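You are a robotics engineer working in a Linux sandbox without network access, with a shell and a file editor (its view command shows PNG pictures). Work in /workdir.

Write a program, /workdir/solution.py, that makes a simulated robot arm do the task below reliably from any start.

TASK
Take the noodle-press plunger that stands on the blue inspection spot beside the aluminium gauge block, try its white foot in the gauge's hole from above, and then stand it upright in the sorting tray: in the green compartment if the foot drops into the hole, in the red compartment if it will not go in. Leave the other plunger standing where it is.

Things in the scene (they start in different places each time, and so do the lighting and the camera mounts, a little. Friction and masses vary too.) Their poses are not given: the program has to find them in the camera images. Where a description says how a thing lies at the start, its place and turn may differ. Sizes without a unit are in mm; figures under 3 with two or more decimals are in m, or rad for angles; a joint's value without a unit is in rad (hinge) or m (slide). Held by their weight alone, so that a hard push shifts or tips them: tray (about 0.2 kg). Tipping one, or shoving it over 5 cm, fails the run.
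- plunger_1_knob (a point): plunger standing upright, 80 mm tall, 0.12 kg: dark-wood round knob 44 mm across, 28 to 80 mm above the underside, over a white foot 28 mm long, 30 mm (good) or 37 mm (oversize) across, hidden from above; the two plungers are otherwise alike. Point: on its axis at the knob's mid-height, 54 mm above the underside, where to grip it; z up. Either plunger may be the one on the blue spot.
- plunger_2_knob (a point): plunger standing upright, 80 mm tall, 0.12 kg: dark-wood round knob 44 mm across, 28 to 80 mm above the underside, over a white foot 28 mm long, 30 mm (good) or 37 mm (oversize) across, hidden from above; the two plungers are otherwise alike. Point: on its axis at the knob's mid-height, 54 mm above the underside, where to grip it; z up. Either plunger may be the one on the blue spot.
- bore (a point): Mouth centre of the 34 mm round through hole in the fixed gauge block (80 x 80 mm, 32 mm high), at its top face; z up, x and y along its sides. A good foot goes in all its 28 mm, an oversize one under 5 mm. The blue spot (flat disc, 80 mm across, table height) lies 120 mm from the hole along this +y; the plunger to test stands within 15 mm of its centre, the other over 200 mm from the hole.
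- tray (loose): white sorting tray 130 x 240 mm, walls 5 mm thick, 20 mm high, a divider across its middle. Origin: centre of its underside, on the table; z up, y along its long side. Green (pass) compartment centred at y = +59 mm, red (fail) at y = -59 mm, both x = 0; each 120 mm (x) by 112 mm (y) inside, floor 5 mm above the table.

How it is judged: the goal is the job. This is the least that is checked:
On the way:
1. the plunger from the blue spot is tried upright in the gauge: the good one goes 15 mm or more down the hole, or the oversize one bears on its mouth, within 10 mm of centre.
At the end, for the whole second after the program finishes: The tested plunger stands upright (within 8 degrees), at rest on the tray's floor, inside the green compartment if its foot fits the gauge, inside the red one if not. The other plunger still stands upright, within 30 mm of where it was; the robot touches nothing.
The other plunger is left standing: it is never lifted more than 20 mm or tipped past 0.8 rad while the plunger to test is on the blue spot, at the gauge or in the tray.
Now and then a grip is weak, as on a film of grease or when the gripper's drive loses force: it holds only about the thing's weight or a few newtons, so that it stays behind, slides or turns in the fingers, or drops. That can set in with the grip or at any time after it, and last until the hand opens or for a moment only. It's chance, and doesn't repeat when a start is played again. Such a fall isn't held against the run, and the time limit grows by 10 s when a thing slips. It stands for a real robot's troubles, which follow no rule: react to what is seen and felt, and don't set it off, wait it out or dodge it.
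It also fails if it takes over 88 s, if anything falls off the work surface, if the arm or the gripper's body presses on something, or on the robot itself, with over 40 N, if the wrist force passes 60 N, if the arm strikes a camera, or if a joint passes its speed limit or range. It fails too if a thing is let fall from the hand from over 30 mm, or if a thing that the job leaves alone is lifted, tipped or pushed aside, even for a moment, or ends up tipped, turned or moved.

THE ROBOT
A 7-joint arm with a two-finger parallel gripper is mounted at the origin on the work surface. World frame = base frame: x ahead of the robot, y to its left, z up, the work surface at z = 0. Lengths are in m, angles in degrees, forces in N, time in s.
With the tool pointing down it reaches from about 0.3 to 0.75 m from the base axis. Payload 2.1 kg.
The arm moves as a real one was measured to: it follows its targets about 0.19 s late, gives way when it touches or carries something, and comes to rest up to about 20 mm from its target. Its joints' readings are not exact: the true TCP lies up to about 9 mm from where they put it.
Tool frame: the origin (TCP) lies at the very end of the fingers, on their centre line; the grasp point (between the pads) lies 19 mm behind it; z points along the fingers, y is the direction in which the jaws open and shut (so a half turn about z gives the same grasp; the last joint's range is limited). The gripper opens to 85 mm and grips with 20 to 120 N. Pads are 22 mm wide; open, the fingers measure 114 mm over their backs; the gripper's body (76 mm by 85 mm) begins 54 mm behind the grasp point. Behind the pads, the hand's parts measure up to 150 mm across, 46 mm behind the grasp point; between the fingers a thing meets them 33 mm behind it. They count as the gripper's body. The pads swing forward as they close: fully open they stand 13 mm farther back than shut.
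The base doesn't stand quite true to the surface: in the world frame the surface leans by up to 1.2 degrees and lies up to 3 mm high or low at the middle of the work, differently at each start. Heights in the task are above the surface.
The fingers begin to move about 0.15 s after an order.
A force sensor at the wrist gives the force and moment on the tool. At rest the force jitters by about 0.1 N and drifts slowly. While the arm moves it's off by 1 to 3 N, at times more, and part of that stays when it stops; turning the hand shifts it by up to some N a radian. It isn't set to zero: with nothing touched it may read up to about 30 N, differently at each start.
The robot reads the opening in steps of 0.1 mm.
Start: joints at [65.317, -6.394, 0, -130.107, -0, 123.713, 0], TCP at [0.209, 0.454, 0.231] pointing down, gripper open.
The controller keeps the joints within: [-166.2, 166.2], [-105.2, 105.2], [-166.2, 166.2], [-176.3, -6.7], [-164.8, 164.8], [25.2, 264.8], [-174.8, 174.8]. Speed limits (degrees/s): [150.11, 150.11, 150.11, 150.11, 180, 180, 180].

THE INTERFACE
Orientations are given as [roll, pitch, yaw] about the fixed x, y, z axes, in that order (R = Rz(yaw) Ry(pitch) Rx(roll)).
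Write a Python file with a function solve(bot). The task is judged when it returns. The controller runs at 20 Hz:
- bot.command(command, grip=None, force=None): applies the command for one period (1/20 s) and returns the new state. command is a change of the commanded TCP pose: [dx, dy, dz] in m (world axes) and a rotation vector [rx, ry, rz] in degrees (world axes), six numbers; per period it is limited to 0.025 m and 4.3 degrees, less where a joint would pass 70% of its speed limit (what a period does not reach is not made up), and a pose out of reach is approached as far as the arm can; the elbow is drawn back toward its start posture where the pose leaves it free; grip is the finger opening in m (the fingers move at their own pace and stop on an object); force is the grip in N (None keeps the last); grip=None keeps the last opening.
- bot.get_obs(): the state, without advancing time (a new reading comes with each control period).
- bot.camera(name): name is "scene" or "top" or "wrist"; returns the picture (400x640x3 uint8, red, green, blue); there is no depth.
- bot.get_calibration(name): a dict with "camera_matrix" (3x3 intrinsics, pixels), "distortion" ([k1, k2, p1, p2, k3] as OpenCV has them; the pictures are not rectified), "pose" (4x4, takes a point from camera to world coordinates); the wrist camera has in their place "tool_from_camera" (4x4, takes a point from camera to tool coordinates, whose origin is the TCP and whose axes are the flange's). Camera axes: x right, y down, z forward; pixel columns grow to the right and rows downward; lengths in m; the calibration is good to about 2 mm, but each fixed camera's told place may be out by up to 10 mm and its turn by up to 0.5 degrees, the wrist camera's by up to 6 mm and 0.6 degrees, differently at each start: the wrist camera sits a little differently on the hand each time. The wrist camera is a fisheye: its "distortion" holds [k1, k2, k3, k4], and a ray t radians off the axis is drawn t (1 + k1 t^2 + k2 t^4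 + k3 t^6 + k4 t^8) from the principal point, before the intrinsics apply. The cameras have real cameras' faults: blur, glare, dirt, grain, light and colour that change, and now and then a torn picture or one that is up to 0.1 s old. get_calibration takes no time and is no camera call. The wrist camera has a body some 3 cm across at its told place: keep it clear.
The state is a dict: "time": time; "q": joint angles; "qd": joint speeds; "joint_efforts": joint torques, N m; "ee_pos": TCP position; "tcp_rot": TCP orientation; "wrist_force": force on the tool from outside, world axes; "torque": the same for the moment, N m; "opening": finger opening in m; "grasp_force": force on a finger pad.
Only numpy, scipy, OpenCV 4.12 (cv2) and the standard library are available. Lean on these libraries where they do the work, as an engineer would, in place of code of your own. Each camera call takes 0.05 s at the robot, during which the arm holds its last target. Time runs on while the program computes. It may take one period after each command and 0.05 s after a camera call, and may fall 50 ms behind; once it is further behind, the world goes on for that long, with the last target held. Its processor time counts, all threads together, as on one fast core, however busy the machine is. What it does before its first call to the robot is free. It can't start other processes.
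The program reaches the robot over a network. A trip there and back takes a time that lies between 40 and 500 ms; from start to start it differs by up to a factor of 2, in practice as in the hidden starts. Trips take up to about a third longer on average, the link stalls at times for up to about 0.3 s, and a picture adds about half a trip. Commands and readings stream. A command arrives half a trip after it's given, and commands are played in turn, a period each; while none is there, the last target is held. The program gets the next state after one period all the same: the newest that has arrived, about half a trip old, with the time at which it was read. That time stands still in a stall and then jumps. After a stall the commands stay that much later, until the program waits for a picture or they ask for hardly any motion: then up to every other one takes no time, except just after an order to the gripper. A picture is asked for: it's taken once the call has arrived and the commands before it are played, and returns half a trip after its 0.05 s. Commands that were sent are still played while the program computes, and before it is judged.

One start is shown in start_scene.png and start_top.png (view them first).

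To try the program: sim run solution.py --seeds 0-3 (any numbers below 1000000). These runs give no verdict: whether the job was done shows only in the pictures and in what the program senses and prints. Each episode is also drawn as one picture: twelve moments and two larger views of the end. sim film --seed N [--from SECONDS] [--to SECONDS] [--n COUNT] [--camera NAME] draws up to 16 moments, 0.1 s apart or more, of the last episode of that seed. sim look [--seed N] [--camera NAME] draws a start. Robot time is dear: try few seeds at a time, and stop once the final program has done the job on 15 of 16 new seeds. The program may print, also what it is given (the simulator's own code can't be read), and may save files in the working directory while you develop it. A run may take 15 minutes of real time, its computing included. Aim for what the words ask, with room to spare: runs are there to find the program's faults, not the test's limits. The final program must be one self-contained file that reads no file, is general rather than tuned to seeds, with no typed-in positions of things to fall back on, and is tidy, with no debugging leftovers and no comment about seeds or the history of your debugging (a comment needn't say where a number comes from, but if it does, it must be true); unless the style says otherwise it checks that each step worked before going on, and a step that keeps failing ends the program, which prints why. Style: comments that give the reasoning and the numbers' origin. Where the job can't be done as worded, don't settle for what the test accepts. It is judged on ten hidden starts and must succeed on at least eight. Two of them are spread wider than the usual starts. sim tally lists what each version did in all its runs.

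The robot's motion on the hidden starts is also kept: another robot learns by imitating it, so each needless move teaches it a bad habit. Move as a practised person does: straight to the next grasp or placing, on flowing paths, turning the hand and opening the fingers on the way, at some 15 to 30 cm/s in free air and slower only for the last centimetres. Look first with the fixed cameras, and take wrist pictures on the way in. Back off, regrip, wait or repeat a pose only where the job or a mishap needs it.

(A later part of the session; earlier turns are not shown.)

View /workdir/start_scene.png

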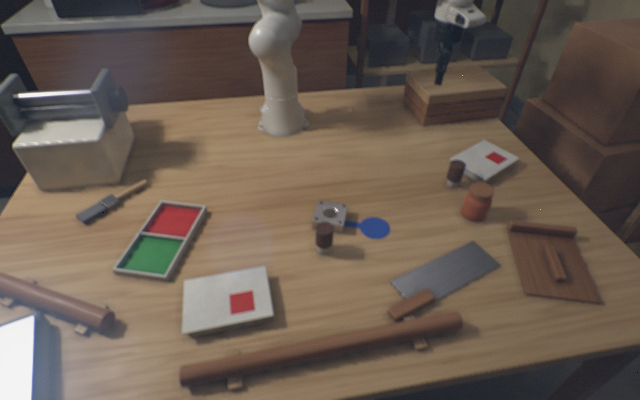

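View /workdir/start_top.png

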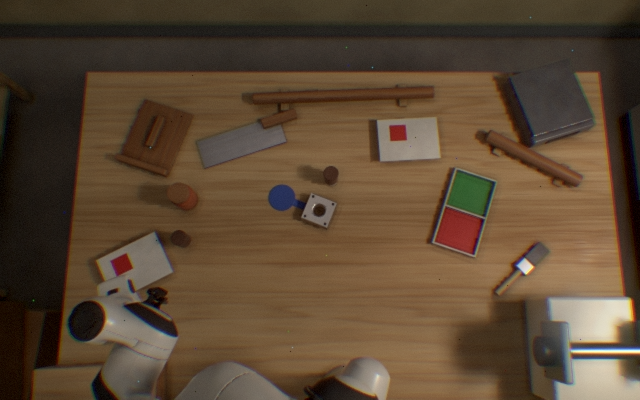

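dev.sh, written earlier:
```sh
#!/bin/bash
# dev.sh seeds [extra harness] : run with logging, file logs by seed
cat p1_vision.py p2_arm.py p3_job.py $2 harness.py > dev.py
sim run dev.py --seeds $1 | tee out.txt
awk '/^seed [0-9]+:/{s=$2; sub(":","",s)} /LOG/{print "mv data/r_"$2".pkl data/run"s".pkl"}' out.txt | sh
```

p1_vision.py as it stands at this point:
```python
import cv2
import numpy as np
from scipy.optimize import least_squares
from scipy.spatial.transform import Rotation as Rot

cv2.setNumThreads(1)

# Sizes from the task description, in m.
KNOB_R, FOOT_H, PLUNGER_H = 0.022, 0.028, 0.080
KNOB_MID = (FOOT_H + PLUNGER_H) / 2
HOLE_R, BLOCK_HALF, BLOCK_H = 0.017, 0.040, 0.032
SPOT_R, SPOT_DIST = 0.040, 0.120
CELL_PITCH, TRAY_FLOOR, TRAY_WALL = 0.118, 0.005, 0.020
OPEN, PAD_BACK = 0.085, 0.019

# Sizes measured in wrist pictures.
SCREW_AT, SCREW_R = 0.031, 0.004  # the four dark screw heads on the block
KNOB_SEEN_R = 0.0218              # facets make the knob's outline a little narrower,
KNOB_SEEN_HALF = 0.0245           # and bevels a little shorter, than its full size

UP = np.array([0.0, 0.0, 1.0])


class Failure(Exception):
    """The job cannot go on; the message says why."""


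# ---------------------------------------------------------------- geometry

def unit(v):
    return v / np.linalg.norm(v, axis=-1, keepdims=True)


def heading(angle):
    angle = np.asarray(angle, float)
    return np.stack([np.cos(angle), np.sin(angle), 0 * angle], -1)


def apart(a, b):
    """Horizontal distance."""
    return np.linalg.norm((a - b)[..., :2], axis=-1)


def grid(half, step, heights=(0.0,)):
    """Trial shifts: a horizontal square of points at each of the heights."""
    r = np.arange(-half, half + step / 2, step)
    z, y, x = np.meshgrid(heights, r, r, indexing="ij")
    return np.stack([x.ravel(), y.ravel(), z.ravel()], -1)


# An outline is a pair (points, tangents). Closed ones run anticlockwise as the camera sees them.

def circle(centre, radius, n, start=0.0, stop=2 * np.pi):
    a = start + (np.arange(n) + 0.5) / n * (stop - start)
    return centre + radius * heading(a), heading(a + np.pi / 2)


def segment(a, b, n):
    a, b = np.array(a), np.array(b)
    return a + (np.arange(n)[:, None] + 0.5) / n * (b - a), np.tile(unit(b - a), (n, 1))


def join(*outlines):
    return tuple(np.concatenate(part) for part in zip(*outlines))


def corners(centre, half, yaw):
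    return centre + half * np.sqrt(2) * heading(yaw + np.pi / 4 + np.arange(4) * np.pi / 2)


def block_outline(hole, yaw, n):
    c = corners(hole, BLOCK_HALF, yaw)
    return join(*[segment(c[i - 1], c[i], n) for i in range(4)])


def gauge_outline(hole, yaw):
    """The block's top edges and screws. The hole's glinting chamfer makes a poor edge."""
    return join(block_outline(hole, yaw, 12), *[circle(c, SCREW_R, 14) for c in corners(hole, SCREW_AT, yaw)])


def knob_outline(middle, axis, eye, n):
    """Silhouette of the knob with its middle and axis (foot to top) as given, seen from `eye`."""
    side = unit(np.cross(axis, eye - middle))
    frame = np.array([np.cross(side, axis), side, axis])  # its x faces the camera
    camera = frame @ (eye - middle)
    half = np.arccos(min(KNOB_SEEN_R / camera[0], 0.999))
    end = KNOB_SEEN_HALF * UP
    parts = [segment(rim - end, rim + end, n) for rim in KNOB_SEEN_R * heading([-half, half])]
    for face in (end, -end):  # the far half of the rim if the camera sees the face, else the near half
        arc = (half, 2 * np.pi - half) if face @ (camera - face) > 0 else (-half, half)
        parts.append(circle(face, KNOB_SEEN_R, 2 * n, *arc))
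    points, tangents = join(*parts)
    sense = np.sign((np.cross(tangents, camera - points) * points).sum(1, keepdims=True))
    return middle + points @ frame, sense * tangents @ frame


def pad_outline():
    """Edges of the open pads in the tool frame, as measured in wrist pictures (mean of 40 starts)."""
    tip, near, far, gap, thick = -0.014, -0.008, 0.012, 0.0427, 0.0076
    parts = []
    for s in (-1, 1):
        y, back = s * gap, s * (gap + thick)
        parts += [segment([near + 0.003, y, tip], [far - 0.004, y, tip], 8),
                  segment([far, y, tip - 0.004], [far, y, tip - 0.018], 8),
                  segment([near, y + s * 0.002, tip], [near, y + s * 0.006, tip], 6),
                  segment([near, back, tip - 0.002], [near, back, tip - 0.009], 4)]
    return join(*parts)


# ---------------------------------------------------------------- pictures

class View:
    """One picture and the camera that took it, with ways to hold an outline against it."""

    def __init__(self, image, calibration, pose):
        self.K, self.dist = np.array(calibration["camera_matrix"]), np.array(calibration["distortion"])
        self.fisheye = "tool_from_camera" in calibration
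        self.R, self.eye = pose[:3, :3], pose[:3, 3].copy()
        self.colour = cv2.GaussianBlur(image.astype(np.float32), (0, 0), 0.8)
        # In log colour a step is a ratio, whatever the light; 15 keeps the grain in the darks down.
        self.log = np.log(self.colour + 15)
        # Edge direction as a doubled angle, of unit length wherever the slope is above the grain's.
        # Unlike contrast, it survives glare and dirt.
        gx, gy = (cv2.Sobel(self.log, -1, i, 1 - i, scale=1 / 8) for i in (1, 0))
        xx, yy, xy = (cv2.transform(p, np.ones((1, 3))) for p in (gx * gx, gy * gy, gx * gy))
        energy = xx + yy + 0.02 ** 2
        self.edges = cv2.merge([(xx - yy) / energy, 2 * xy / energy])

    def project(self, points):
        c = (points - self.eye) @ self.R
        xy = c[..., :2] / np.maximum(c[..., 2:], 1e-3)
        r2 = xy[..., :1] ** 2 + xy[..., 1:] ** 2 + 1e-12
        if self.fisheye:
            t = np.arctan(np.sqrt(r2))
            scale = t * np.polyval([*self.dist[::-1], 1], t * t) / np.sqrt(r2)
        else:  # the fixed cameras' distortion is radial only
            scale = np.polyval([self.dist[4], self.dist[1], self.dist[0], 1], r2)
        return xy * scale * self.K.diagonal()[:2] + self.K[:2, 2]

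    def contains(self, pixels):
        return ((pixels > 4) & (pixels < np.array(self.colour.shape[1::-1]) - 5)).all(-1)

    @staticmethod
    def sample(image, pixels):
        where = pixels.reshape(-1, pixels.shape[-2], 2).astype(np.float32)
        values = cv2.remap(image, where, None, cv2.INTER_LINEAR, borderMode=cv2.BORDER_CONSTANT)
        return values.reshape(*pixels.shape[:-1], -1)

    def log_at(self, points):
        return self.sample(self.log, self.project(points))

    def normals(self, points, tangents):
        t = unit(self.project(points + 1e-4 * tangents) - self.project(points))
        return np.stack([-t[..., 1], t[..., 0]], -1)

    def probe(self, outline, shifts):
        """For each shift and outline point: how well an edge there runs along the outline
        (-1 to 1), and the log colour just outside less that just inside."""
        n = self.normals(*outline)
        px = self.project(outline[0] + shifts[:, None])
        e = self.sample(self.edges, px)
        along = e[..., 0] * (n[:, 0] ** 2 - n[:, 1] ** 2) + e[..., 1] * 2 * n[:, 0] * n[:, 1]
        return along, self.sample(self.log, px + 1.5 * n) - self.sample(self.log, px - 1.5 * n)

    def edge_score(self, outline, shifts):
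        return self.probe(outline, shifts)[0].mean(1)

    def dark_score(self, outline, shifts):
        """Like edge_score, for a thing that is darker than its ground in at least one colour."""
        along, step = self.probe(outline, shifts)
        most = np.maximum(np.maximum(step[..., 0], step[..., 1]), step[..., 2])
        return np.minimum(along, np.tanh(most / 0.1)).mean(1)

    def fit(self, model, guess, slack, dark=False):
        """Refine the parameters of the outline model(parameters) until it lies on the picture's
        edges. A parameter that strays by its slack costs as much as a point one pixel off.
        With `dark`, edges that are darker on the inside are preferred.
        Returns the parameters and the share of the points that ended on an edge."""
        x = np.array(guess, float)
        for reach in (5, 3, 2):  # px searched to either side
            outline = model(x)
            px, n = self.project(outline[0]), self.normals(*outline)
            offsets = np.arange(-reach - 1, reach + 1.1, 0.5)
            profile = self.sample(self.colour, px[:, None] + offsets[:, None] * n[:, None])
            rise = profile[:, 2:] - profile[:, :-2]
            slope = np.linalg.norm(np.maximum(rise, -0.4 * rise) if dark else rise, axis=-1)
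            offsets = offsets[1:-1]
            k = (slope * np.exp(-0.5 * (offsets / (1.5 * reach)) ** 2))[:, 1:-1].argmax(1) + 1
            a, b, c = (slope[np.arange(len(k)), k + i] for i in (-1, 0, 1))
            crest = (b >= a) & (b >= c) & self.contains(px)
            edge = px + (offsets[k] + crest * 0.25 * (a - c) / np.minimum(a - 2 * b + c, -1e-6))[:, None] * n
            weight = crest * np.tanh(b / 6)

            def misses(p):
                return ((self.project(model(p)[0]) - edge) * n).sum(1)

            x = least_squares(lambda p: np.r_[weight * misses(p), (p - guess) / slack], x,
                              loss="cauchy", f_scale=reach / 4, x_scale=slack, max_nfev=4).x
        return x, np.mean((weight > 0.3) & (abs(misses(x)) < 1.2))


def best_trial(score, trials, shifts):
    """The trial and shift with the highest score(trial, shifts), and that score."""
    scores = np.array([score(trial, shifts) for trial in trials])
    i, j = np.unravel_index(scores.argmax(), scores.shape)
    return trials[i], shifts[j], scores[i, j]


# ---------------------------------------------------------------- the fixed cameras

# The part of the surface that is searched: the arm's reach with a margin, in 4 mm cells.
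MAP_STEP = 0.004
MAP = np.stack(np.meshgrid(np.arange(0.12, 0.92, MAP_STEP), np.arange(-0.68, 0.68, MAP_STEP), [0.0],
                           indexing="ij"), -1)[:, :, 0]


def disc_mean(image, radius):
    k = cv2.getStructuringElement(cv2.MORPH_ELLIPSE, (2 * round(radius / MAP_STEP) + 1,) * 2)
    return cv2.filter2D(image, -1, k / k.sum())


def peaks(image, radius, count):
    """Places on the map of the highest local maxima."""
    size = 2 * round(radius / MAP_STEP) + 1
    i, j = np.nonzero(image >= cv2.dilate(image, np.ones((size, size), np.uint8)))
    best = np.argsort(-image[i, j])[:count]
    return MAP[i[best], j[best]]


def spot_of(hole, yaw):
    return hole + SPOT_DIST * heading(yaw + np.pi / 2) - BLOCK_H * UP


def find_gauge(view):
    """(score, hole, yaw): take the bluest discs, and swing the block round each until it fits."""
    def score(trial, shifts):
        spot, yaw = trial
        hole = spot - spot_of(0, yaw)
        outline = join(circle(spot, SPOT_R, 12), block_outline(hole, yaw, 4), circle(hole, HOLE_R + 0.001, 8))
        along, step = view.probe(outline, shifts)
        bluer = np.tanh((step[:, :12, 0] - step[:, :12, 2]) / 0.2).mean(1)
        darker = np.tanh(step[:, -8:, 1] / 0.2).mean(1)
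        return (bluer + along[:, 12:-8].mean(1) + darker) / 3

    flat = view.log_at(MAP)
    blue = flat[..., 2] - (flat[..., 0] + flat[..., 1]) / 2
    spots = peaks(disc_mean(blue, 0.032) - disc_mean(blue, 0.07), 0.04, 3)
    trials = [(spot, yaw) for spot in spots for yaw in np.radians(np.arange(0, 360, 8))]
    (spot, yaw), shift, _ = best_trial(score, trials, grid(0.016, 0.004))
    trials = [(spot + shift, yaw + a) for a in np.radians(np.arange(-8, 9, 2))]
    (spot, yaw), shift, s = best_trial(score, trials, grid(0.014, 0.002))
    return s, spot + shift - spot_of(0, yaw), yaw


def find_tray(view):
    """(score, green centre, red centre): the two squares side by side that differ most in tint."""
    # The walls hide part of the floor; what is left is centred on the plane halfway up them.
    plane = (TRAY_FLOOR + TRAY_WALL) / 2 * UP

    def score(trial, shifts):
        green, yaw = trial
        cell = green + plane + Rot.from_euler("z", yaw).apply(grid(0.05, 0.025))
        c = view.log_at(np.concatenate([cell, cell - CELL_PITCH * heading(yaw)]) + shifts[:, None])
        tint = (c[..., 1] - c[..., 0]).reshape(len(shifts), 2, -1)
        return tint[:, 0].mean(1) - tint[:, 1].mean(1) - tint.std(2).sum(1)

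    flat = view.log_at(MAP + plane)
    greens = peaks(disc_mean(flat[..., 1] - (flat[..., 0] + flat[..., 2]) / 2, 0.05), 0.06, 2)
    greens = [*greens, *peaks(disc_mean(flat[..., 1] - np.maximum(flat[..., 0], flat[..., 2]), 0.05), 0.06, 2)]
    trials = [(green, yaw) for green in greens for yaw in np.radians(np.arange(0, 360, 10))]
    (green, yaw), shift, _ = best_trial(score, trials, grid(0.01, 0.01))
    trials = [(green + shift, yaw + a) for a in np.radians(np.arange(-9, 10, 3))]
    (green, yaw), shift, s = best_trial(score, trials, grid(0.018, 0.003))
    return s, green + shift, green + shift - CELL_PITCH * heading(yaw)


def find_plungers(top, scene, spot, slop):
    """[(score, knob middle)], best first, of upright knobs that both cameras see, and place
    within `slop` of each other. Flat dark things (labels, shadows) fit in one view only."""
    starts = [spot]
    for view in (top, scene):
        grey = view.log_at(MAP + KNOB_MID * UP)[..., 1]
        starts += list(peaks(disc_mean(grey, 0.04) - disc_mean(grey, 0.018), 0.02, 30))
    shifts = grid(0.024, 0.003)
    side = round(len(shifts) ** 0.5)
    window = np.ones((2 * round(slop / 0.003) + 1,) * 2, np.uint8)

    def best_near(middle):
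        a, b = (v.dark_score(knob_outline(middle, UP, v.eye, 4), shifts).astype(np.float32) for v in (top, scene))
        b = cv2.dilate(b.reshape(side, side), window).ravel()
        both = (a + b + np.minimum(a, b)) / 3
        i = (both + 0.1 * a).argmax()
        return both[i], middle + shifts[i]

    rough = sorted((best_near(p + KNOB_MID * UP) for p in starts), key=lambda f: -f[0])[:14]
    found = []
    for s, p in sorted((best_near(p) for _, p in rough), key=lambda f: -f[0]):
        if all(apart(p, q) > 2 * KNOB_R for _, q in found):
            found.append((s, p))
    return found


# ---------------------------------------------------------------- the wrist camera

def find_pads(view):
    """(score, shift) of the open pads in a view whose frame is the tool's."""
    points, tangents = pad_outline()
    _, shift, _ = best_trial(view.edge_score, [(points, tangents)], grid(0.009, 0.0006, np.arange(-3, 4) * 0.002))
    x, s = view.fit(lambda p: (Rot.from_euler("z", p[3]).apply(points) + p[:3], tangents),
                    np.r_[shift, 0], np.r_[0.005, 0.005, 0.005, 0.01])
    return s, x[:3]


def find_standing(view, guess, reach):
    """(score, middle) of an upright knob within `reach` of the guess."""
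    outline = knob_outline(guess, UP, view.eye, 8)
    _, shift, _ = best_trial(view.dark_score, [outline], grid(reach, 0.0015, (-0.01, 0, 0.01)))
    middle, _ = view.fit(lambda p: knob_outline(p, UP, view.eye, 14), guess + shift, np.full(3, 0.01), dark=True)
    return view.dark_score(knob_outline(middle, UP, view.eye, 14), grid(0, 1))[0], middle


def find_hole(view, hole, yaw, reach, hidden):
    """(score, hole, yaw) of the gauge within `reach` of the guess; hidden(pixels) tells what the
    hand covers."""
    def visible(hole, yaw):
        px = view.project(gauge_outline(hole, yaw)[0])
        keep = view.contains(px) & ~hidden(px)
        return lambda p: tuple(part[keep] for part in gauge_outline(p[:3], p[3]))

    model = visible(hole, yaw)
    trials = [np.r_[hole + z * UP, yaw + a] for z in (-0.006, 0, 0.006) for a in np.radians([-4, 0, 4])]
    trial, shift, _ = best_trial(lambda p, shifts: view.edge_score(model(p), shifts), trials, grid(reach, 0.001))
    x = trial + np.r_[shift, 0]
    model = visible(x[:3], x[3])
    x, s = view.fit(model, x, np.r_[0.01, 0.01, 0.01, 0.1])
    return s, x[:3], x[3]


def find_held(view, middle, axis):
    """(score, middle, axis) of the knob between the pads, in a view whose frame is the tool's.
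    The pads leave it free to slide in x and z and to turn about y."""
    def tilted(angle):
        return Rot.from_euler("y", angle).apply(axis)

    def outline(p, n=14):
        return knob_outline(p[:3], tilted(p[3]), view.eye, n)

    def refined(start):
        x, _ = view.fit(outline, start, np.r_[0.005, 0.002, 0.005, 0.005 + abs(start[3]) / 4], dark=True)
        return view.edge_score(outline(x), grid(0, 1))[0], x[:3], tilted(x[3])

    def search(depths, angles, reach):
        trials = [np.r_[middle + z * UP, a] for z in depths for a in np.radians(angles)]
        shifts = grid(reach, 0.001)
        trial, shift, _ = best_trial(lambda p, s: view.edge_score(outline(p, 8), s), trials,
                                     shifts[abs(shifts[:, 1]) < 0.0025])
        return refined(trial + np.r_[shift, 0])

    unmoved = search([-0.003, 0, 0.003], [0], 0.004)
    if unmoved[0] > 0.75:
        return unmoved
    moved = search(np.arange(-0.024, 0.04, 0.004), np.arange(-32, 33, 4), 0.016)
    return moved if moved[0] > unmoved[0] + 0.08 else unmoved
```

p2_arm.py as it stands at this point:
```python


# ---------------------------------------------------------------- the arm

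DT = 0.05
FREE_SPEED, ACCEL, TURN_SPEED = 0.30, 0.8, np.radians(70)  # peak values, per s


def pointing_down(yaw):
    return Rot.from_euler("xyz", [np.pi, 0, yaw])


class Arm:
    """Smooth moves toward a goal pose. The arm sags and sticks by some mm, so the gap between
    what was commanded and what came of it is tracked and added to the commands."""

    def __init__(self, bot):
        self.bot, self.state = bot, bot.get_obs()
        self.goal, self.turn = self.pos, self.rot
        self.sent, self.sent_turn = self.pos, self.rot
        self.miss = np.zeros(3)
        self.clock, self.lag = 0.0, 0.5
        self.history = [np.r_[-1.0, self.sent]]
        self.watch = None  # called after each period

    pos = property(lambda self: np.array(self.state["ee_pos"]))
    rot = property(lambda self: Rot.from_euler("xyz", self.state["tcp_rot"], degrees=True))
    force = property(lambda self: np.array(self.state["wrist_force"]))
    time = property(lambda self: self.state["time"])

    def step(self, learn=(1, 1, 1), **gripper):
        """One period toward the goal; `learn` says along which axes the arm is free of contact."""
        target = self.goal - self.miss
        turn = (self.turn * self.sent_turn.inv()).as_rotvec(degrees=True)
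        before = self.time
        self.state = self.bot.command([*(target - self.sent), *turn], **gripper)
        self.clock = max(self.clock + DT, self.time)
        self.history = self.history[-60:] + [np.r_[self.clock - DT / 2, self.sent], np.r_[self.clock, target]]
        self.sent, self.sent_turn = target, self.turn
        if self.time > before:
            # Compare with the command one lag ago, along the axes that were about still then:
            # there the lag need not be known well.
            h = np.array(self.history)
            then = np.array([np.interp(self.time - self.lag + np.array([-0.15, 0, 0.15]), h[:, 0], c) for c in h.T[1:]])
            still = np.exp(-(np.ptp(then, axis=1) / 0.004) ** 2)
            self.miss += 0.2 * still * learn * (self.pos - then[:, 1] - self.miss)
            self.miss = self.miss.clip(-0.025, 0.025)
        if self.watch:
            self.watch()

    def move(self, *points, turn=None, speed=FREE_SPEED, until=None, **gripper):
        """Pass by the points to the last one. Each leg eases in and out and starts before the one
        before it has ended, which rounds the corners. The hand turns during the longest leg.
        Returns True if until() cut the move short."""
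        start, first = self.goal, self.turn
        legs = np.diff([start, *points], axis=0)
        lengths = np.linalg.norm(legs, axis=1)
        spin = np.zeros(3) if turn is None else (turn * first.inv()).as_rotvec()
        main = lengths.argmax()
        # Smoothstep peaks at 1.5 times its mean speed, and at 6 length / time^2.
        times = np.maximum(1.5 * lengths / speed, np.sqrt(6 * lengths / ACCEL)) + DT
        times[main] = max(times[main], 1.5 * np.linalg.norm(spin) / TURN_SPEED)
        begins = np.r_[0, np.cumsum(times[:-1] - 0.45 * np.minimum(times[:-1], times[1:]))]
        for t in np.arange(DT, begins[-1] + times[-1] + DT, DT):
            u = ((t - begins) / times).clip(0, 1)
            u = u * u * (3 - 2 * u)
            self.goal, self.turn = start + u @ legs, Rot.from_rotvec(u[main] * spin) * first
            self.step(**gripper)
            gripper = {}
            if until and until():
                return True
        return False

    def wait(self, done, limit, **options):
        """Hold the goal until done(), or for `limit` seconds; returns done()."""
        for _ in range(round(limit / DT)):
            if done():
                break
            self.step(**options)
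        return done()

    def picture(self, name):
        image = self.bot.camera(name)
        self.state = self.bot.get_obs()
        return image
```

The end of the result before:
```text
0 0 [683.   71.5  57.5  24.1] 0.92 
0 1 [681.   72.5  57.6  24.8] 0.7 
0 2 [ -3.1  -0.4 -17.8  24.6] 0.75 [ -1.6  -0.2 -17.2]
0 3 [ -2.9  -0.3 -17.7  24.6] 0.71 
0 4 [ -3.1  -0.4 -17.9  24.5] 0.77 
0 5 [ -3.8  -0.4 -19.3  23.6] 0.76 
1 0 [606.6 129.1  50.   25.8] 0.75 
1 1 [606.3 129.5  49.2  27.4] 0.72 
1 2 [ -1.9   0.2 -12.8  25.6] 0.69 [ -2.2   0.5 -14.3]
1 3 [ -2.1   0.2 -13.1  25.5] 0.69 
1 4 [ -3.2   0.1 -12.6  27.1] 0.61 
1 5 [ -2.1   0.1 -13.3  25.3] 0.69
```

```bash
cd /workdir; python3 - <<'E'
s=open('p1_vision.py').read()
s=s.replace("KNOB_SEEN_HALF = 0.0245           #","KNOB_SEEN_HALF = 0.025            #")
a=s.index('def find_held')
s=s[:a]+'''def find_held(view, middle, axis):
    """(score, middle, axis) of the knob between the pads, in a view whose frame is the tool's.
    The pads leave it free to slide in x and z and to turn about y."""
    def tilted(angle):
        return Rot.from_euler("y", angle).apply(axis)

    def outline(p, n=14):
        return knob_outline(p[:3], tilted(p[3]), view.eye, n)

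    def search(slides, angles, reach, turn_slack):
        trials = [np.r_[middle * [1, 0, 1] + z * UP, a] for z in slides for a in np.radians(angles)]
        shifts = np.arange(-reach, reach + 1e-6, 0.001)[:, None] * heading(0)
        trial, shift, _ = best_trial(lambda p, s: view.edge_score(outline(p, 8), s), trials, shifts)
        x, _ = view.fit(outline, trial + np.r_[shift, 0], np.r_[0.005, 0.002, 0.005, turn_slack], dark=True)
        return view.edge_score(outline(x), NO_SHIFT)[0], x[:3], tilted(x[3])

    # Turn and depth look much alike from the wrist, so the turn is set free only if the knob has moved.
    unmoved = search([-0.003, 0, 0.003], [0], 0.005, 1e-4)
    if unmoved[0] > 0.68:
        return unmoved
    moved = search(np.arange(-0.024, 0.04, 0.004), np.arange(-32, 33, 4), 0.016, 0.02)
    return moved if moved[0] > unmoved[0] + 0.08 else unmoved
'''
s=s.replace("grid(0, 1)","NO_SHIFT").replace("UP = np.array([0.0, 0.0, 1.0])\n","UP = np.array([0.0, 0.0, 1.0])\nNO_SHIFT = np.zeros((1, 3))\n")
open('p1_vision.py','w').write(s)
E
cat > p2_arm.py <<'E'


# ---------------------------------------------------------------- the arm

DT = 0.05
FREE_SPEED, ACCEL, TURN_SPEED = 0.30, 0.8, np.radians(70)  # peak values of a move in free air
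TOUCH_SPEED = 0.035
# The arm gives way at about 0.6 N/mm (measured), so a goal that never leads the hand by more than
# this presses with some 10 N at most, however late the readings come.
MAX_LEAD = 0.016


def pointing_down(yaw):
    return Rot.from_euler("xyz", [np.pi, 0, yaw])


class Slipped(Exception):
    """The plunger is not, or no longer, properly in the hand."""


class Arm:
    """Smooth moves toward a goal pose. The arm sags and sticks by some mm, so its miss (where it
    is, less where it was told to be) is tracked and taken off the commands."""

    def __init__(self, bot):
        self.bot, self.state = bot, bot.get_obs()
        self.goal, self.turn = self.pos, self.rot
        self.sent, self.sent_turn = self.pos, self.rot
        self.miss = np.zeros(3)
        self.lag = 0.5  # s from a command to the reading that shows it; measured at the first look
        self.clock, self.commands = 0.0, [np.r_[-1.0, self.sent]]
        self.readings = [self.state]
        self.holding = False

    pos = property(lambda self: np.array(self.state["ee_pos"]))
    rot = property(lambda self: Rot.from_euler("xyz", self.state["tcp_rot"], degrees=True))
    lift = property(lambda self: self.state["wrist_force"][2])
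    opening = property(lambda self: self.state["opening"])
    time = property(lambda self: self.state["time"])

    def step(self, learn=(1, 1, 1), **gripper):
        """One period toward the goal; `learn` says along which axes to track the miss."""
        target = self.goal - self.miss
        turn = (self.turn * self.sent_turn.inv()).as_rotvec(degrees=True)
        self.state = self.bot.command([*(target - self.sent), *turn], **gripper)
        self.clock = max(self.clock + DT, self.time)  # runs on when the link stalls
        self.commands = self.commands[-80:] + [np.r_[self.clock - DT / 2, self.sent], np.r_[self.clock, target]]
        self.sent, self.sent_turn = target, self.turn
        if self.time > self.readings[-1]["time"]:
            self.readings = self.readings[-40:] + [self.state]
            # Compare with the command one lag ago, along the axes that were about still then:
            # there the lag need not be known well.
            times, *axes = np.array(self.commands).T
            then = np.array([np.interp(self.time - self.lag + np.array([-0.15, 0, 0.15]), times, a) for a in axes])
            still = np.exp(-(np.ptp(then, axis=1) / 0.004) ** 2)
            self.miss = (self.miss + 0.2 * still * learn * (self.pos - then[:, 1] - self.miss)).clip(-0.025, 0.025)
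        if self.holding and self.opening < 0.030:  # well under the knob's 44 mm
            raise Slipped("the plunger has left the fingers")

    def move(self, *points, turn=None, speed=FREE_SPEED, **gripper):
        """Pass by the points to the last one. Each leg eases in and out and starts before the one
        before it has ended, which rounds the corners. The hand turns during the longest leg."""
        start, first = self.goal, self.turn
        legs = np.diff([start, *points], axis=0)
        lengths = np.linalg.norm(legs, axis=1)
        spin = np.zeros(3) if turn is None else (turn * first.inv()).as_rotvec()
        main = lengths.argmax()
        # A smoothstep's speed peaks at 1.5 length / time, its acceleration at 6 length / time^2.
        times = np.maximum(1.5 * lengths / speed, np.sqrt(6 * lengths / ACCEL)) + DT
        times[main] = max(times[main], 1.5 * np.linalg.norm(spin) / TURN_SPEED)
        begins = np.r_[0, np.cumsum(times[:-1] - 0.45 * np.minimum(times[:-1], times[1:]))]
        for t in np.arange(DT, begins[-1] + times[-1] + DT, DT):
            u = ((t - begins) / times).clip(0, 1)
            u = u * u * (3 - 2 * u)
            self.goal, self.turn = start + u @ legs, Rot.from_rotvec(u[main] * spin) * first
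            self.step(**gripper)
            gripper = {}

    def wait(self, done, limit, learn=(0, 0, 0)):
        """Hold the goal until done(), or for `limit` seconds; returns done()."""
        for _ in range(round(limit / DT)):
            if done():
                break
            self.step(learn)
        return done()

    def stopped(self, span):
        """Whether the hand's height has stayed put over the last `span` seconds of readings."""
        z = [r["ee_pos"][2] for r in self.readings if r["time"] > self.time - span - DT / 2]
        return len(z) > 2 and np.ptp(z) < 0.0006

    def picture(self, name, settle=0.0):
        """A picture, after `settle` seconds for the arm to catch up with its last command."""
        self.wait(lambda: False, settle)
        image = self.bot.camera(name)
        self.state = self.bot.get_obs()
        return image

    def note_rest(self):
        """At rest in free air the miss can be read off directly."""
        self.miss = (self.pos - self.sent).clip(-0.025, 0.025)
E
cat > p3_job.py <<'E'


# ---------------------------------------------------------------- the job

# Grip 3 mm above the knob's middle: that keeps the fingertips 6 mm off the block with the foot
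# right in, and the knob's top 10 mm off the palm.
GRIP_ABOVE = 0.003
GRIP_FORCE = 50     # N: some 40 times the plunger's weight, so a 10 N push doesn't shift it
CARRY_H = 0.075     # of the foot: clears the block even if the knob slides to the end of the pads
FULL_DEPTH = 0.025  # of the foot's 28 mm, so that the knob doesn't knock on the block
ATTEMPTS = 4


class Job:
    def __init__(self, bot):
        self.arm = Arm(bot)
        self.calibration = {name: bot.get_calibration(name) for name in ("top", "scene", "wrist")}
        self.mount = np.array(self.calibration["wrist"]["tool_from_camera"], float)
        self.hole = self.gauge_yaw = self.cells = self.other = None
        self.held = None  # the knob's middle and axis in the tool frame
        self.fits = None  # the gauge's verdict
        self.aligned = False

    # ---- looking

    def fixed_view(self, name, image):
        return View(image, self.calibration[name], np.array(self.calibration[name]["pose"]))

    def wrist_view(self, image):
        hand = np.eye(4)
        hand[:3, :3], hand[:3, 3] = self.arm.rot.as_matrix(), self.arm.pos
        return View(image, self.calibration["wrist"], hand @ self.mount)

    def tool_view(self, image):
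        return View(image, self.calibration["wrist"], self.mount)

    def survey(self):
        """Find everything with the fixed cameras; returns the knob of the plunger to test."""
        arm = self.arm
        for tries_left in (2, 1, 0):
            images = [arm.picture("top")]
            between = arm.time
            images.append(arm.picture("scene"))
            # A picture takes 1.5 trips and 0.05 s; a command shows after a trip, a period and 0.19 s.
            arm.lag = min((arm.time - between - 0.05) / 1.5, 0.65) + DT + 0.19
            top, scene = self.fixed_view("top", images[0]), self.fixed_view("scene", images[1])

            # The gauge ties the two cameras together: each one's told pose may be 25 mm out on the table.
            gauges = [find_gauge(top), find_gauge(scene)]
            agree = apart(gauges[0][1], gauges[1][1]) < 0.055
            if agree:
                scene.eye += gauges[0][1] - gauges[1][1]
            score, self.hole, self.gauge_yaw = gauges[0] if agree else max(gauges, key=lambda g: g[0])
            if not agree and (tries_left or score < 0.75):
                trouble = "the gauge can't be made out"
                continue

            trays = [find_tray(top), find_tray(scene)]
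            agree_tray = all(apart(trays[0][i], trays[1][i]) < 0.05 for i in (1, 2))
            score, *cells = max(trays, key=lambda t: t[0])
            self.cells = np.mean([t[1:] for t in trays], 0) if agree_tray else np.array(cells)
            if not agree_tray and (tries_left or score < 0.4):
                trouble = "the tray can't be made out"
                continue

            # In trial pictures knobs scored about 0.6 or more, and the best of the clutter about 0.5.
            spot = spot_of(self.hole, self.gauge_yaw)
            found = [f for f in find_plungers(top, scene, spot, 0.012 if agree else 0.024)
                     if apart(f[1], self.hole) > 0.055]
            knobs = [p for s, p in found[:2] if s > (0.55 if tries_left else 0.48)]
            knobs.sort(key=lambda p: apart(p, self.hole))
            # The plunger to test doesn't always stand on the spot. The other is said to be over
            # 200 mm from the hole, so take the nearer; if neither is that near, both must be seen.
            if len(knobs) == 2 or (knobs and apart(knobs[0], self.hole) < 0.19):
                self.other = next((p for _, p in found if p is not knobs[0]), None)
                if apart(knobs[0], spot) > SPOT_R:
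                    print("No plunger stands on the blue spot; taking the one nearest the gauge (distances "
                          "from the hole: %s mm)." % ", ".join("%.0f" % (1e3 * apart(p, self.hole)) for p in knobs))
                return knobs[0]
            trouble = "the plunger to test can't be made out"
        raise Failure(trouble + " in the fixed cameras")

    def look_from_above(self, knob):
        """Measure a standing knob with the open hand above it; None if it isn't there."""
        for settle in (0.3, 0):  # a second picture in case the first was a bad one
            image = self.arm.picture("wrist", settle)
            # The pads show how the camera really sits on the hand.
            score, shift = find_pads(self.tool_view(image))
            if score > 0.6:
                self.mount[:3, 3] -= shift
            score, middle = find_standing(self.wrist_view(image), knob, 0.036)
            print("DBG above", score, shift, middle - knob)
            if score > 0.55:
                return middle
        return None

    def look_at_gauge(self, settle):
        """Measure the held knob and the hole in one picture, so that the camera's and the arm's
        errors drop out of the offset between them. Returns how far the knob has slid."""
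        arm = self.arm
        for settle in (settle, 0, 0):
            image = arm.picture("wrist", settle)
            knob_score, middle, axis = find_held(self.tool_view(image), *self.held)
            view = self.wrist_view(image)
            hidden = self.hidden_by_hand(view, arm.pos + arm.rot.apply(middle), arm.rot.apply(axis))
            hole_score, hole, yaw = find_hole(view, self.hole, self.gauge_yaw, 0.016, hidden)
            print("DBG gauge", knob_score, middle, axis, hole_score, hole - self.hole)
            if knob_score > 0.4 and hole_score > 0.5:
                slid = np.linalg.norm(middle - self.held[0]) + KNOB_MID * np.linalg.norm(axis - self.held[1])
                self.held, self.hole, self.gauge_yaw = (middle, axis), hole, yaw
                return slid
        arm.wait(lambda: False, 0.3)  # if the plunger has just dropped, the fingers show it by now
        raise Failure("the wrist camera can't make out the %s" % ("gauge" if knob_score > 0.4 else "held knob"))

    def hidden_by_hand(self, view, middle, axis):
        """A test for pixels that the plunger or the fingers cover."""
        foot = circle(middle - KNOB_MID * axis, HOLE_R + 0.002, 16)[0]
        hull = cv2.convexHull(view.project(np.r_[knob_outline(middle, axis, view.eye, 6)[0], foot]).astype(np.float32))
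        fingertips = view.project(self.arm.pos + self.arm.rot.apply([-0.011, 0, 0]))[1]
        return lambda px: np.array([v > fingertips or cv2.pointPolygonTest(hull, (u, v), True) > -6 for u, v in px])

    # ---- handling

    def to_foot(self):
        """From the TCP to the centre of the held plunger's underside."""
        middle, axis = self.held
        return self.arm.rot.apply(middle - KNOB_MID * axis)

    def grip_yaw(self, knob):
        """The yaw nearest to an untwisted wrist that keeps the fingers off the block and the other plunger."""
        yaws = np.arctan2(knob[1], knob[0]) + np.radians(np.arange(-90, 91, 15))
        fingers = knob + np.linspace(-0.057, 0.057, 7)[:, None, None] * heading(yaws + np.pi / 2)
        cost = 0.003 * abs(yaws - yaws.mean())
        for centre, room in ((self.hole, 0.06), (self.other, 0.07)):
            if centre is not None:
                cost += np.maximum(room - apart(fingers, centre).min(0), 0)
        return yaws[cost.argmin()]

    def pick(self, knob):
        """Go to a standing plunger, measure it from above, and grip it."""
        arm = self.arm
        above = knob + 0.07 * UP  # the fingertips are then about 55 mm over the knob
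        turn = pointing_down(self.grip_yaw(knob))
        if apart(arm.goal, knob) > 0.04:
            arm.move(above + 0.035 * UP, above, turn=turn, grip=OPEN)
        else:
            arm.move(above, grip=OPEN)
        seen = self.look_from_above(knob)
        if seen is None:
            raise Slipped("the plunger isn't where it was expected")
        if not self.aligned:  # what the fixed cameras got wrong here, they got wrong nearby too
            self.hole, self.cells, self.aligned = self.hole + seen - knob, self.cells + seen - knob, True
        arm.note_rest()
        tcp = seen + (GRIP_ABOVE - PAD_BACK) * UP
        arm.move(tcp + 0.055 * UP, tcp, speed=0.15)
        self.grip(seen, UP)

    def grip(self, middle, axis):
        """Close on the knob once the hand has come to its goal around it."""
        arm = self.arm
        arm.wait(lambda: np.linalg.norm(arm.pos - arm.goal) < 0.004, 1.5, learn=(1, 1, 1))
        print("DBG grip err", arm.pos - arm.goal)
        arm.step((0, 0, 0), grip=0.0, force=GRIP_FORCE)
        arm.wait(lambda: arm.opening < 0.03 or (arm.opening < 0.047 and arm.state["grasp_force"] > 10), 1.6)
        if not 0.038 < arm.opening < 0.047:
            raise Slipped("the fingers didn't close on the knob")
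        self.held = arm.rot.inv().apply(middle - arm.pos), arm.rot.inv().apply(axis)
        arm.holding = True

    def release(self):
        """Open the fingers, and take the push off the arm so that it doesn't spring down."""
        arm = self.arm
        arm.holding = False
        arm.goal = np.r_[arm.goal[:2], arm.pos[2]]
        arm.step((0, 0, 0), grip=OPEN)
        if not arm.wait(lambda: arm.opening > 0.05, 2.0):
            raise Failure("the fingers don't open")

    def carry(self, place, clearance):
        """Lift the plunger and bring its foot to `clearance` over the place."""
        arm = self.arm
        start, end = arm.goal, place - self.to_foot()
        height = self.hole[2] - BLOCK_H + CARRY_H - self.to_foot()[2]
        if self.other is not None and apart(np.linspace(start, end, 30), self.other).min() < 0.07:
            height += 0.03  # over the other plunger's top
        arm.move(np.r_[start[:2], height], np.r_[end[:2], height], end + clearance * UP)

    def lower(self, place, depth, push, tolerance):
        """Feel the foot down to `depth` below the place. It stays just above the place while it is
        more than `tolerance` to one side (for a second at most). Returns True if it got all the
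        way, False if it was stopped, with the hand bearing on it with `push` N."""
        arm = self.arm
        free, held_up = arm.lift, 0
        for _ in range(round(7 / DT)):
            aim = place - self.to_foot()
            height = arm.pos[2] - aim[2]
            if height < 0.003 - depth:
                return True
            lead = arm.pos[2] - arm.goal[2]
            if (lead > 0.006 and arm.lift - free > push and arm.stopped(0.15)) or \
                    (lead > MAX_LEAD - 0.001 and arm.stopped(arm.lag + 0.3)):
                return False
            lowest = aim[2] - depth
            if height > 0.003 and apart(arm.pos, aim) > tolerance and held_up < 1 / DT:
                lowest = aim[2] + 0.002
                held_up += arm.goal[2] <= lowest + 0.0005
            z = min(arm.goal[2], max(arm.goal[2] - TOUCH_SPEED * DT, arm.pos[2] - MAX_LEAD, lowest))
            arm.goal = np.r_[arm.goal[:2] + (aim - arm.goal)[:2].clip(-0.002, 0.002), z]
            # In contact the arm is left to give way, so that the hole's chamfer can centre the foot.
            clear = height > 0 and arm.lift - free < 2
            arm.step(learn=(clear, clear, 0))
        return False

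    def try_in_gauge(self):
        """Lower the foot into the hole, and set self.fits. Returns True if the knob has slid meanwhile."""
        arm = self.arm
        self.carry(self.hole, 0.02)
        slid = self.look_at_gauge(0.3)
        arm.note_rest()
        for tolerance in (0.002, 0.002, 0.003):
            tilt = Rot.align_vectors([UP], [arm.rot.apply(self.held[1])])[0]
            if tilt.magnitude() > np.radians(4) or (arm.pos + self.to_foot() - self.hole)[2] < 0.008:
                # It hangs askew, or is too low to be moved sideways: lift it clear and set it straight.
                tilt = tilt if tilt.magnitude() > np.radians(4) else Rot.identity()
                arm.move(self.hole + 0.015 * UP - tilt.apply(self.to_foot()), turn=tilt * arm.turn, speed=0.1)
                slid += self.look_at_gauge(0.3)
                arm.note_rest()
            went_in = self.lower(self.hole, FULL_DEPTH, push=5.0, tolerance=0.0025)
            # The hand also goes down if the knob slides in the fingers: the picture has the last word.
            slid += self.look_at_gauge(0)
            offset = arm.pos + self.to_foot() - self.hole
            print("DBG tried", went_in, offset, slid)
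            if offset[2] < -0.017:
                self.fits = True
            # A good foot has 2 mm of play all round: stopped within that, it is too big.
            elif not went_in and -0.008 < offset[2] < 0.003 and apart(offset, 0) < tolerance:
                self.fits = False
            if self.fits is not None:
                return slid > 0.008
        raise Failure("the foot could not be brought to the middle of the hole")

    def regrip(self):
        """Take a fresh hold of a plunger that has slid, while the gauge bears it."""
        arm = self.arm
        middle = arm.pos + arm.rot.apply(self.held[0])
        if self.fits:
            middle[2] = self.hole[2] - FOOT_H + KNOB_MID
        self.release()
        arm.move(middle + (GRIP_ABOVE - PAD_BACK) * UP, turn=pointing_down(arm.turn.as_euler("xyz")[2]), speed=0.1)
        self.grip(middle, UP)

    def stand_at(self, place):
        """Stand the held plunger on the place and draw back. Returns where its knob should be."""
        arm = self.arm
        self.carry(place, 0.015)  # the surface's lean leaves the height unsure by about 10 mm
        if self.lower(place, 0.035, push=2.5, tolerance=0.015):
            raise Slipped("the foot met nothing to stand on")
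        knob = arm.pos + arm.rot.apply(self.held[0])
        print("DBG placed", arm.pos + self.to_foot() - place)
        self.release()
        knob[2] = place[2] + KNOB_MID
        arm.move(np.r_[arm.goal[:2], knob[2] + 0.07])
        return knob

    def find_again(self):
        raise Failure("lost")

    def run(self):
        knob = self.survey()
        for _ in range(ATTEMPTS):
            try:
                self.pick(knob)
                if self.fits is None and self.try_in_gauge():
                    self.regrip()
                cell = self.cells[0 if self.fits else 1]
                knob = self.look_from_above(self.stand_at(cell + TRAY_FLOOR * UP))
                if knob is None:
                    raise Slipped("the plunger isn't standing where it was put")
                print("DBG final", knob - cell)
            except Slipped as mishap:
                print("Mishap: %s." % mishap)
                knob = self.find_again()
            if self.fits is not None and apart(knob, self.cells[0 if self.fits else 1]) < 0.035:
                print("The foot %s; the plunger stands in the %s compartment."
                      % (("fits", "green") if self.fits else ("doesn't fit", "red")))
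                return
        raise Failure("the plunger was lost %d times" % ATTEMPTS)


def solve(bot):
    try:
        Job(bot).run()
    except Failure as failure:
        print("Stopped: %s." % failure)
E
./dev.sh 2-7
```

```text
seed 2: ran (19.45 s, 1.06 s of it while the program computed)
  peaks (forces smoothed over 0.04 s; joint_speed as a share of its limit): {'wrist_N': 10.75, 'joint_speed': 0.28}
  printed:
    No plunger stands on the blue spot; taking the one nearest the gauge (distances from the hole: 271, 348 mm).
    DBG above 0.8611204943940403 [ 0.0048 -0.0009  0.0022] [-0.0056 -0.0093 -0.0007]
    DBG grip err [0.0029 0.0011 0.0011]
    DBG gauge 0.7422835221289792 [-0.0046 -0.0002 -0.0179] [-0.0101  0.0007 -0.9999] 0.7123287671232876 [-0.0039  0.0018  0.0005]
    DBG gauge 0.7519471587057353 [-0.0047 -0.0002 -0.0179] [-0.0101  0.0007 -0.9999] 0.6575342465753424 [-0.0008  0.0002 -0.0092]
    DBG tried False [-0.0023 -0.001   0.0225] 0.003562320936751902
    DBG gauge 0.6630724476373845 [-0.0046 -0.0002 -0.0179] [-0.0101  0.0007 -0.9999] 0.7714285714285715 [0.0005 0.0008 0.0033]
    DBG tried False [-0.0011 -0.0005  0.0028] 0.003665929129071025
    DBG placed [ 0.0018  0.0016 -0.0033]
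    DBG above 0.71448422156256 [-0. -0.  0.] [-0.0001 -0.0014 -0.006 ]
    DBG final [ 0.0018 -0.0001  0.053 ]
    The foot doesn't fit; the plunger stands in the red compartment.
    LOG 16647_15181
seed 3: ran (18.67 s, 1.14 s of it while the program computed)
  peaks (forces smoothed over 0.04 s; joint_speed as a share of its limit): {'wrist_N': 8.95, 'joint_speed': 0.19}
  printed:
    No plunger stands on the blue spot; taking the one nearest the gauge (distances from the hole: 147, 345 mm).
    DBG above 0.8117201197910505 [-0.0003 -0.0002 -0.0008] [ 0.0049  0.0039 -0.0059]
    DBG grip err [-0.0027 -0.0012  0.0021]
    DBG gauge 0.8010112784276855 [-0.003   0.     -0.0171] [-0.0066  0.0082 -0.9999] 0.7777777777777778 [-0.0017 -0.0011  0.0051]
    DBG gauge 0.7878381024638178 [-0.003  -0.     -0.0172] [-0.0066  0.0082 -0.9999] 0.8771929824561403 [-0.0009 -0.0002 -0.0051]
    DBG tried False [ 0.0002 -0.0006  0.014 ] 0.003515205928803072
    DBG gauge 0.7655877161017721 [-0.003  -0.     -0.0172] [-0.0066  0.0082 -0.9999] 0.9090909090909091 [0.0012 0.0008 0.0047]
    DBG tried False [ 0.0016 -0.0005 -0.0013] 0.003585438711517521
    DBG placed [0.0013 0.0014 0.0016]
    DBG above 0.5015518022263806 [-0.0001  0.     -0.0001] [-0.0003 -0.0004 -0.0018]
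    DBG above 0.5110367362218545 [-0.  0. -0.] [ 0.0008 -0.0011 -0.0002]
    Mishap: the plunger isn't standing where it was put.
    Stopped: lost.
    LOG 16647_15182
seed 4: ran (19.6 s, 1.02 s of it while the program computed)
  peaks (forces smoothed over 0.04 s; joint_speed as a share of its limit): {'wrist_N': 6.86, 'joint_speed': 0.19}
  printed:
    DBG above 0.702062522619263 [-0.0012 -0.      0.0064] [ 0.014  -0.0052  0.0005]
    DBG grip err [-0.0023  0.0001  0.0011]
    DBG gauge 0.7637677965822129 [-0.0049  0.     -0.0175] [-0.006  -0.0044 -1.    ] 0.8611111111111112 [-0.0015 -0.0011  0.0038]
    DBG gauge 0.7245501181862224 [-0.0049  0.0001 -0.0175] [-0.006  -0.0044 -1.    ] 0.875 [-0.0008 -0.0003 -0.0055]
    DBG tried False [-0.0011  0.      0.015 ] 0.0030815416442722403
    DBG gauge 0.7435169089292697 [-0.0048  0.     -0.0175] [-0.006  -0.0044 -1.    ] 0.8235294117647058 [0.0004 0.0003 0.    ]
    DBG tried False [-0.0009 -0.0004  0.0019] 0.0031636425275659444
    DBG placed [0.0008 0.0013 0.0057]
    DBG above 0.45346929692623433 [-0. -0.  0.] [-0.0006 -0.0015  0.0067]
    DBG above 0.4796307895649181 [-0. -0. -0.] [-0.     -0.0019  0.0077]
    Mishap: the plunger isn't standing where it was put.
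    Stopped: lost.
    LOG 16646_15184
seed 5: ran (20.49 s, 0.83 s of it while the program computed)
  peaks (forces smoothed over 0.04 s; joint_speed as a share of its limit): {'wrist_N': 11.88, 'joint_speed': 0.29}
  printed:
    No plunger stands on the blue spot; taking the one nearest the gauge (distances from the hole: 211, 341 mm).
    DBG above 0.955453679215371 [-0.0041 -0.0015  0.0044] [ 0.0102 -0.0065 -0.0019]
    DBG grip err [-0.0027  0.0006  0.0015]
    DBG gauge 0.8328704839325586 [-0.0045 -0.0004 -0.0155] [-0.0043 -0.0041 -1.    ] 0.765625 [-0.0046  0.0027  0.0049]
    DBG gauge 0.8388545846511545 [-0.0045 -0.0005 -0.0154] [-0.0043 -0.0041 -1.    ] 0.7666666666666667 [-0.0013  0.0009 -0.0068]
    DBG tried False [ 0.0022 -0.0026  0.019 ] 0.0024891053665467944
    DBG gauge 0.772454482243834 [-0.0046 -0.0003 -0.0157] [-0.0043 -0.0041 -1.    ] 0.7222222222222222 [ 0.0009 -0.0003  0.0067]
    DBG tried False [ 0.0008  0.0002 -0.0036] 0.0028688473690760127
    DBG placed [ 0.0003  0.0005 -0.002 ]
    DBG above 0.881026315666908 [-0. -0.  0.] [ 0.001  -0.0024 -0.0052]
    DBG final [ 0.0017 -0.0015  0.0538]
    The foot doesn't fit; the plunger stands in the red compartment.
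    LOG 16649_15186
seed 6: ran (26.92 s, 1.29 s of it while the program computed)
  peaks (forces smoothed over 0.04 s; joint_speed as a share of its limit): {'wrist_N': 9.4, 'joint_speed': 0.19}
  printed:
    DBG above 0.7058352069790194 [ 0.0004 -0.0019 -0.0025] [ 0.0018 -0.0029  0.0016]
    DBG grip err [0.0012 0.0006 0.0015]
    DBG gauge 0.7481720020970227 [-0.0026 -0.0001 -0.0183] [-0.0097  0.0128 -0.9999] 0.9807692307692307 [ 0.0035 -0.001   0.0037]
    DBG gauge 0.7081944727378203 [-0.0027 -0.0002 -0.0184] [-0.0097  0.0128 -0.9999] 0.875 [-0.0012  0.0003 -0.0011]
    DBG tried False [ 0.0055 -0.0002 -0.0014] 0.0032108247346309877
    DBG gauge 0.7443760959925815 [-0.0027 -0.0001 -0.0184] [-0.0097  0.0128 -0.9999] 0.9285714285714286 [-0.0001  0.      0.0001]
    DBG gauge 0.6761726005386266 [-0.0029 -0.0002 -0.0186] [-0.0097  0.0128 -0.9999] 0.9056603773584906 [-0.0001  0.0001  0.0001]
    DBG tried False [-0.0029  0.0008 -0.0011] 0.0035437527781162223
    DBG gauge 0.7408594630283187 [-0.0027 -0.0002 -0.0183] [-0.0097  0.0128 -0.9999] 0.9074074074074074 [ 0.0001  0.0001 -0.    ]
    DBG gauge 0.7076071079813573 [-0.0028 -0.0001 -0.0186] [-0.0097  0.0128 -0.9999] 0.9245283018867925 [-0.0002 -0.     -0.0002]
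    DBG tried False [-0.0026  0.0002 -0.0008] 0.004285990038334692
    DBG placed [0.0035 0.0017 0.0016]
    DBG above 0.4407048865996083 [-0. -0. -0.] [-0.0006 -0.     -0.0008]
    DBG above 0.4691265685613259 [0.0001 0.0001 0.    ] [ 0.0005 -0.0011  0.0006]
    Mishap: the plunger isn't standing where it was put.
    Stopped: lost.
    LOG 16683_16697
seed 7: ran (23.64 s, 0.98 s of it while the program computed)
  peaks (forces smoothed over 0.04 s; joint_speed as a share of its limit): {'wrist_N': 8.39, 'joint_speed': 0.16}
  printed:
    DBG above 0.9245035026735974 [0.0001 0.0017 0.0002] [ 0.0084 -0.0039  0.0042]
    DBG grip err [-0.0033 -0.0004  0.0012]
    DBG gauge 0.7177625263056163 [-0.0039 -0.     -0.0145] [-0.005  -0.0023 -1.    ] 0.7945205479452054 [-0.0058 -0.0019  0.0005]
    DBG gauge 0.7017807028110881 [-0.0038 -0.0001 -0.0143] [-0.005  -0.0023 -1.    ] 0.8194444444444444 [-0.0009 -0.0004 -0.0057]
    DBG tried False [ 0.0006 -0.0001  0.016 ] 0.00249739888012668
    DBG gauge 0.7283549457281433 [-0.004  -0.0002 -0.0144] [-0.005  -0.0023 -1.    ] 0.8627450980392157 [0.0002 0.001  0.0053]
    DBG tried True [-0.0007 -0.0011 -0.0279] 0.0027224799440197112
    DBG placed [ 0.0011 -0.0002 -0.0075]
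    DBG above 0.8135694013377256 [-0. -0.  0.] [ 0.0003 -0.0024 -0.0076]
    DBG final [ 0.0019 -0.0025  0.0514]
    The foot fits; the plunger stands in the green compartment.
    LOG 16677_16700
seed 2 drawn, picture: /workdir/pics/film_13_2.png
seed 3 drawn, picture: /workdir/pics/film_13_3.png
seed 4 drawn, picture: /workdir/pics/film_13_4.png
seed 5 drawn, picture: /workdir/pics/film_13_5.png
seed 6 drawn, picture: /workdir/pics/film_13_6.png
seed 7 drawn, picture: /workdir/pics/film_13_7.png
6 run
```

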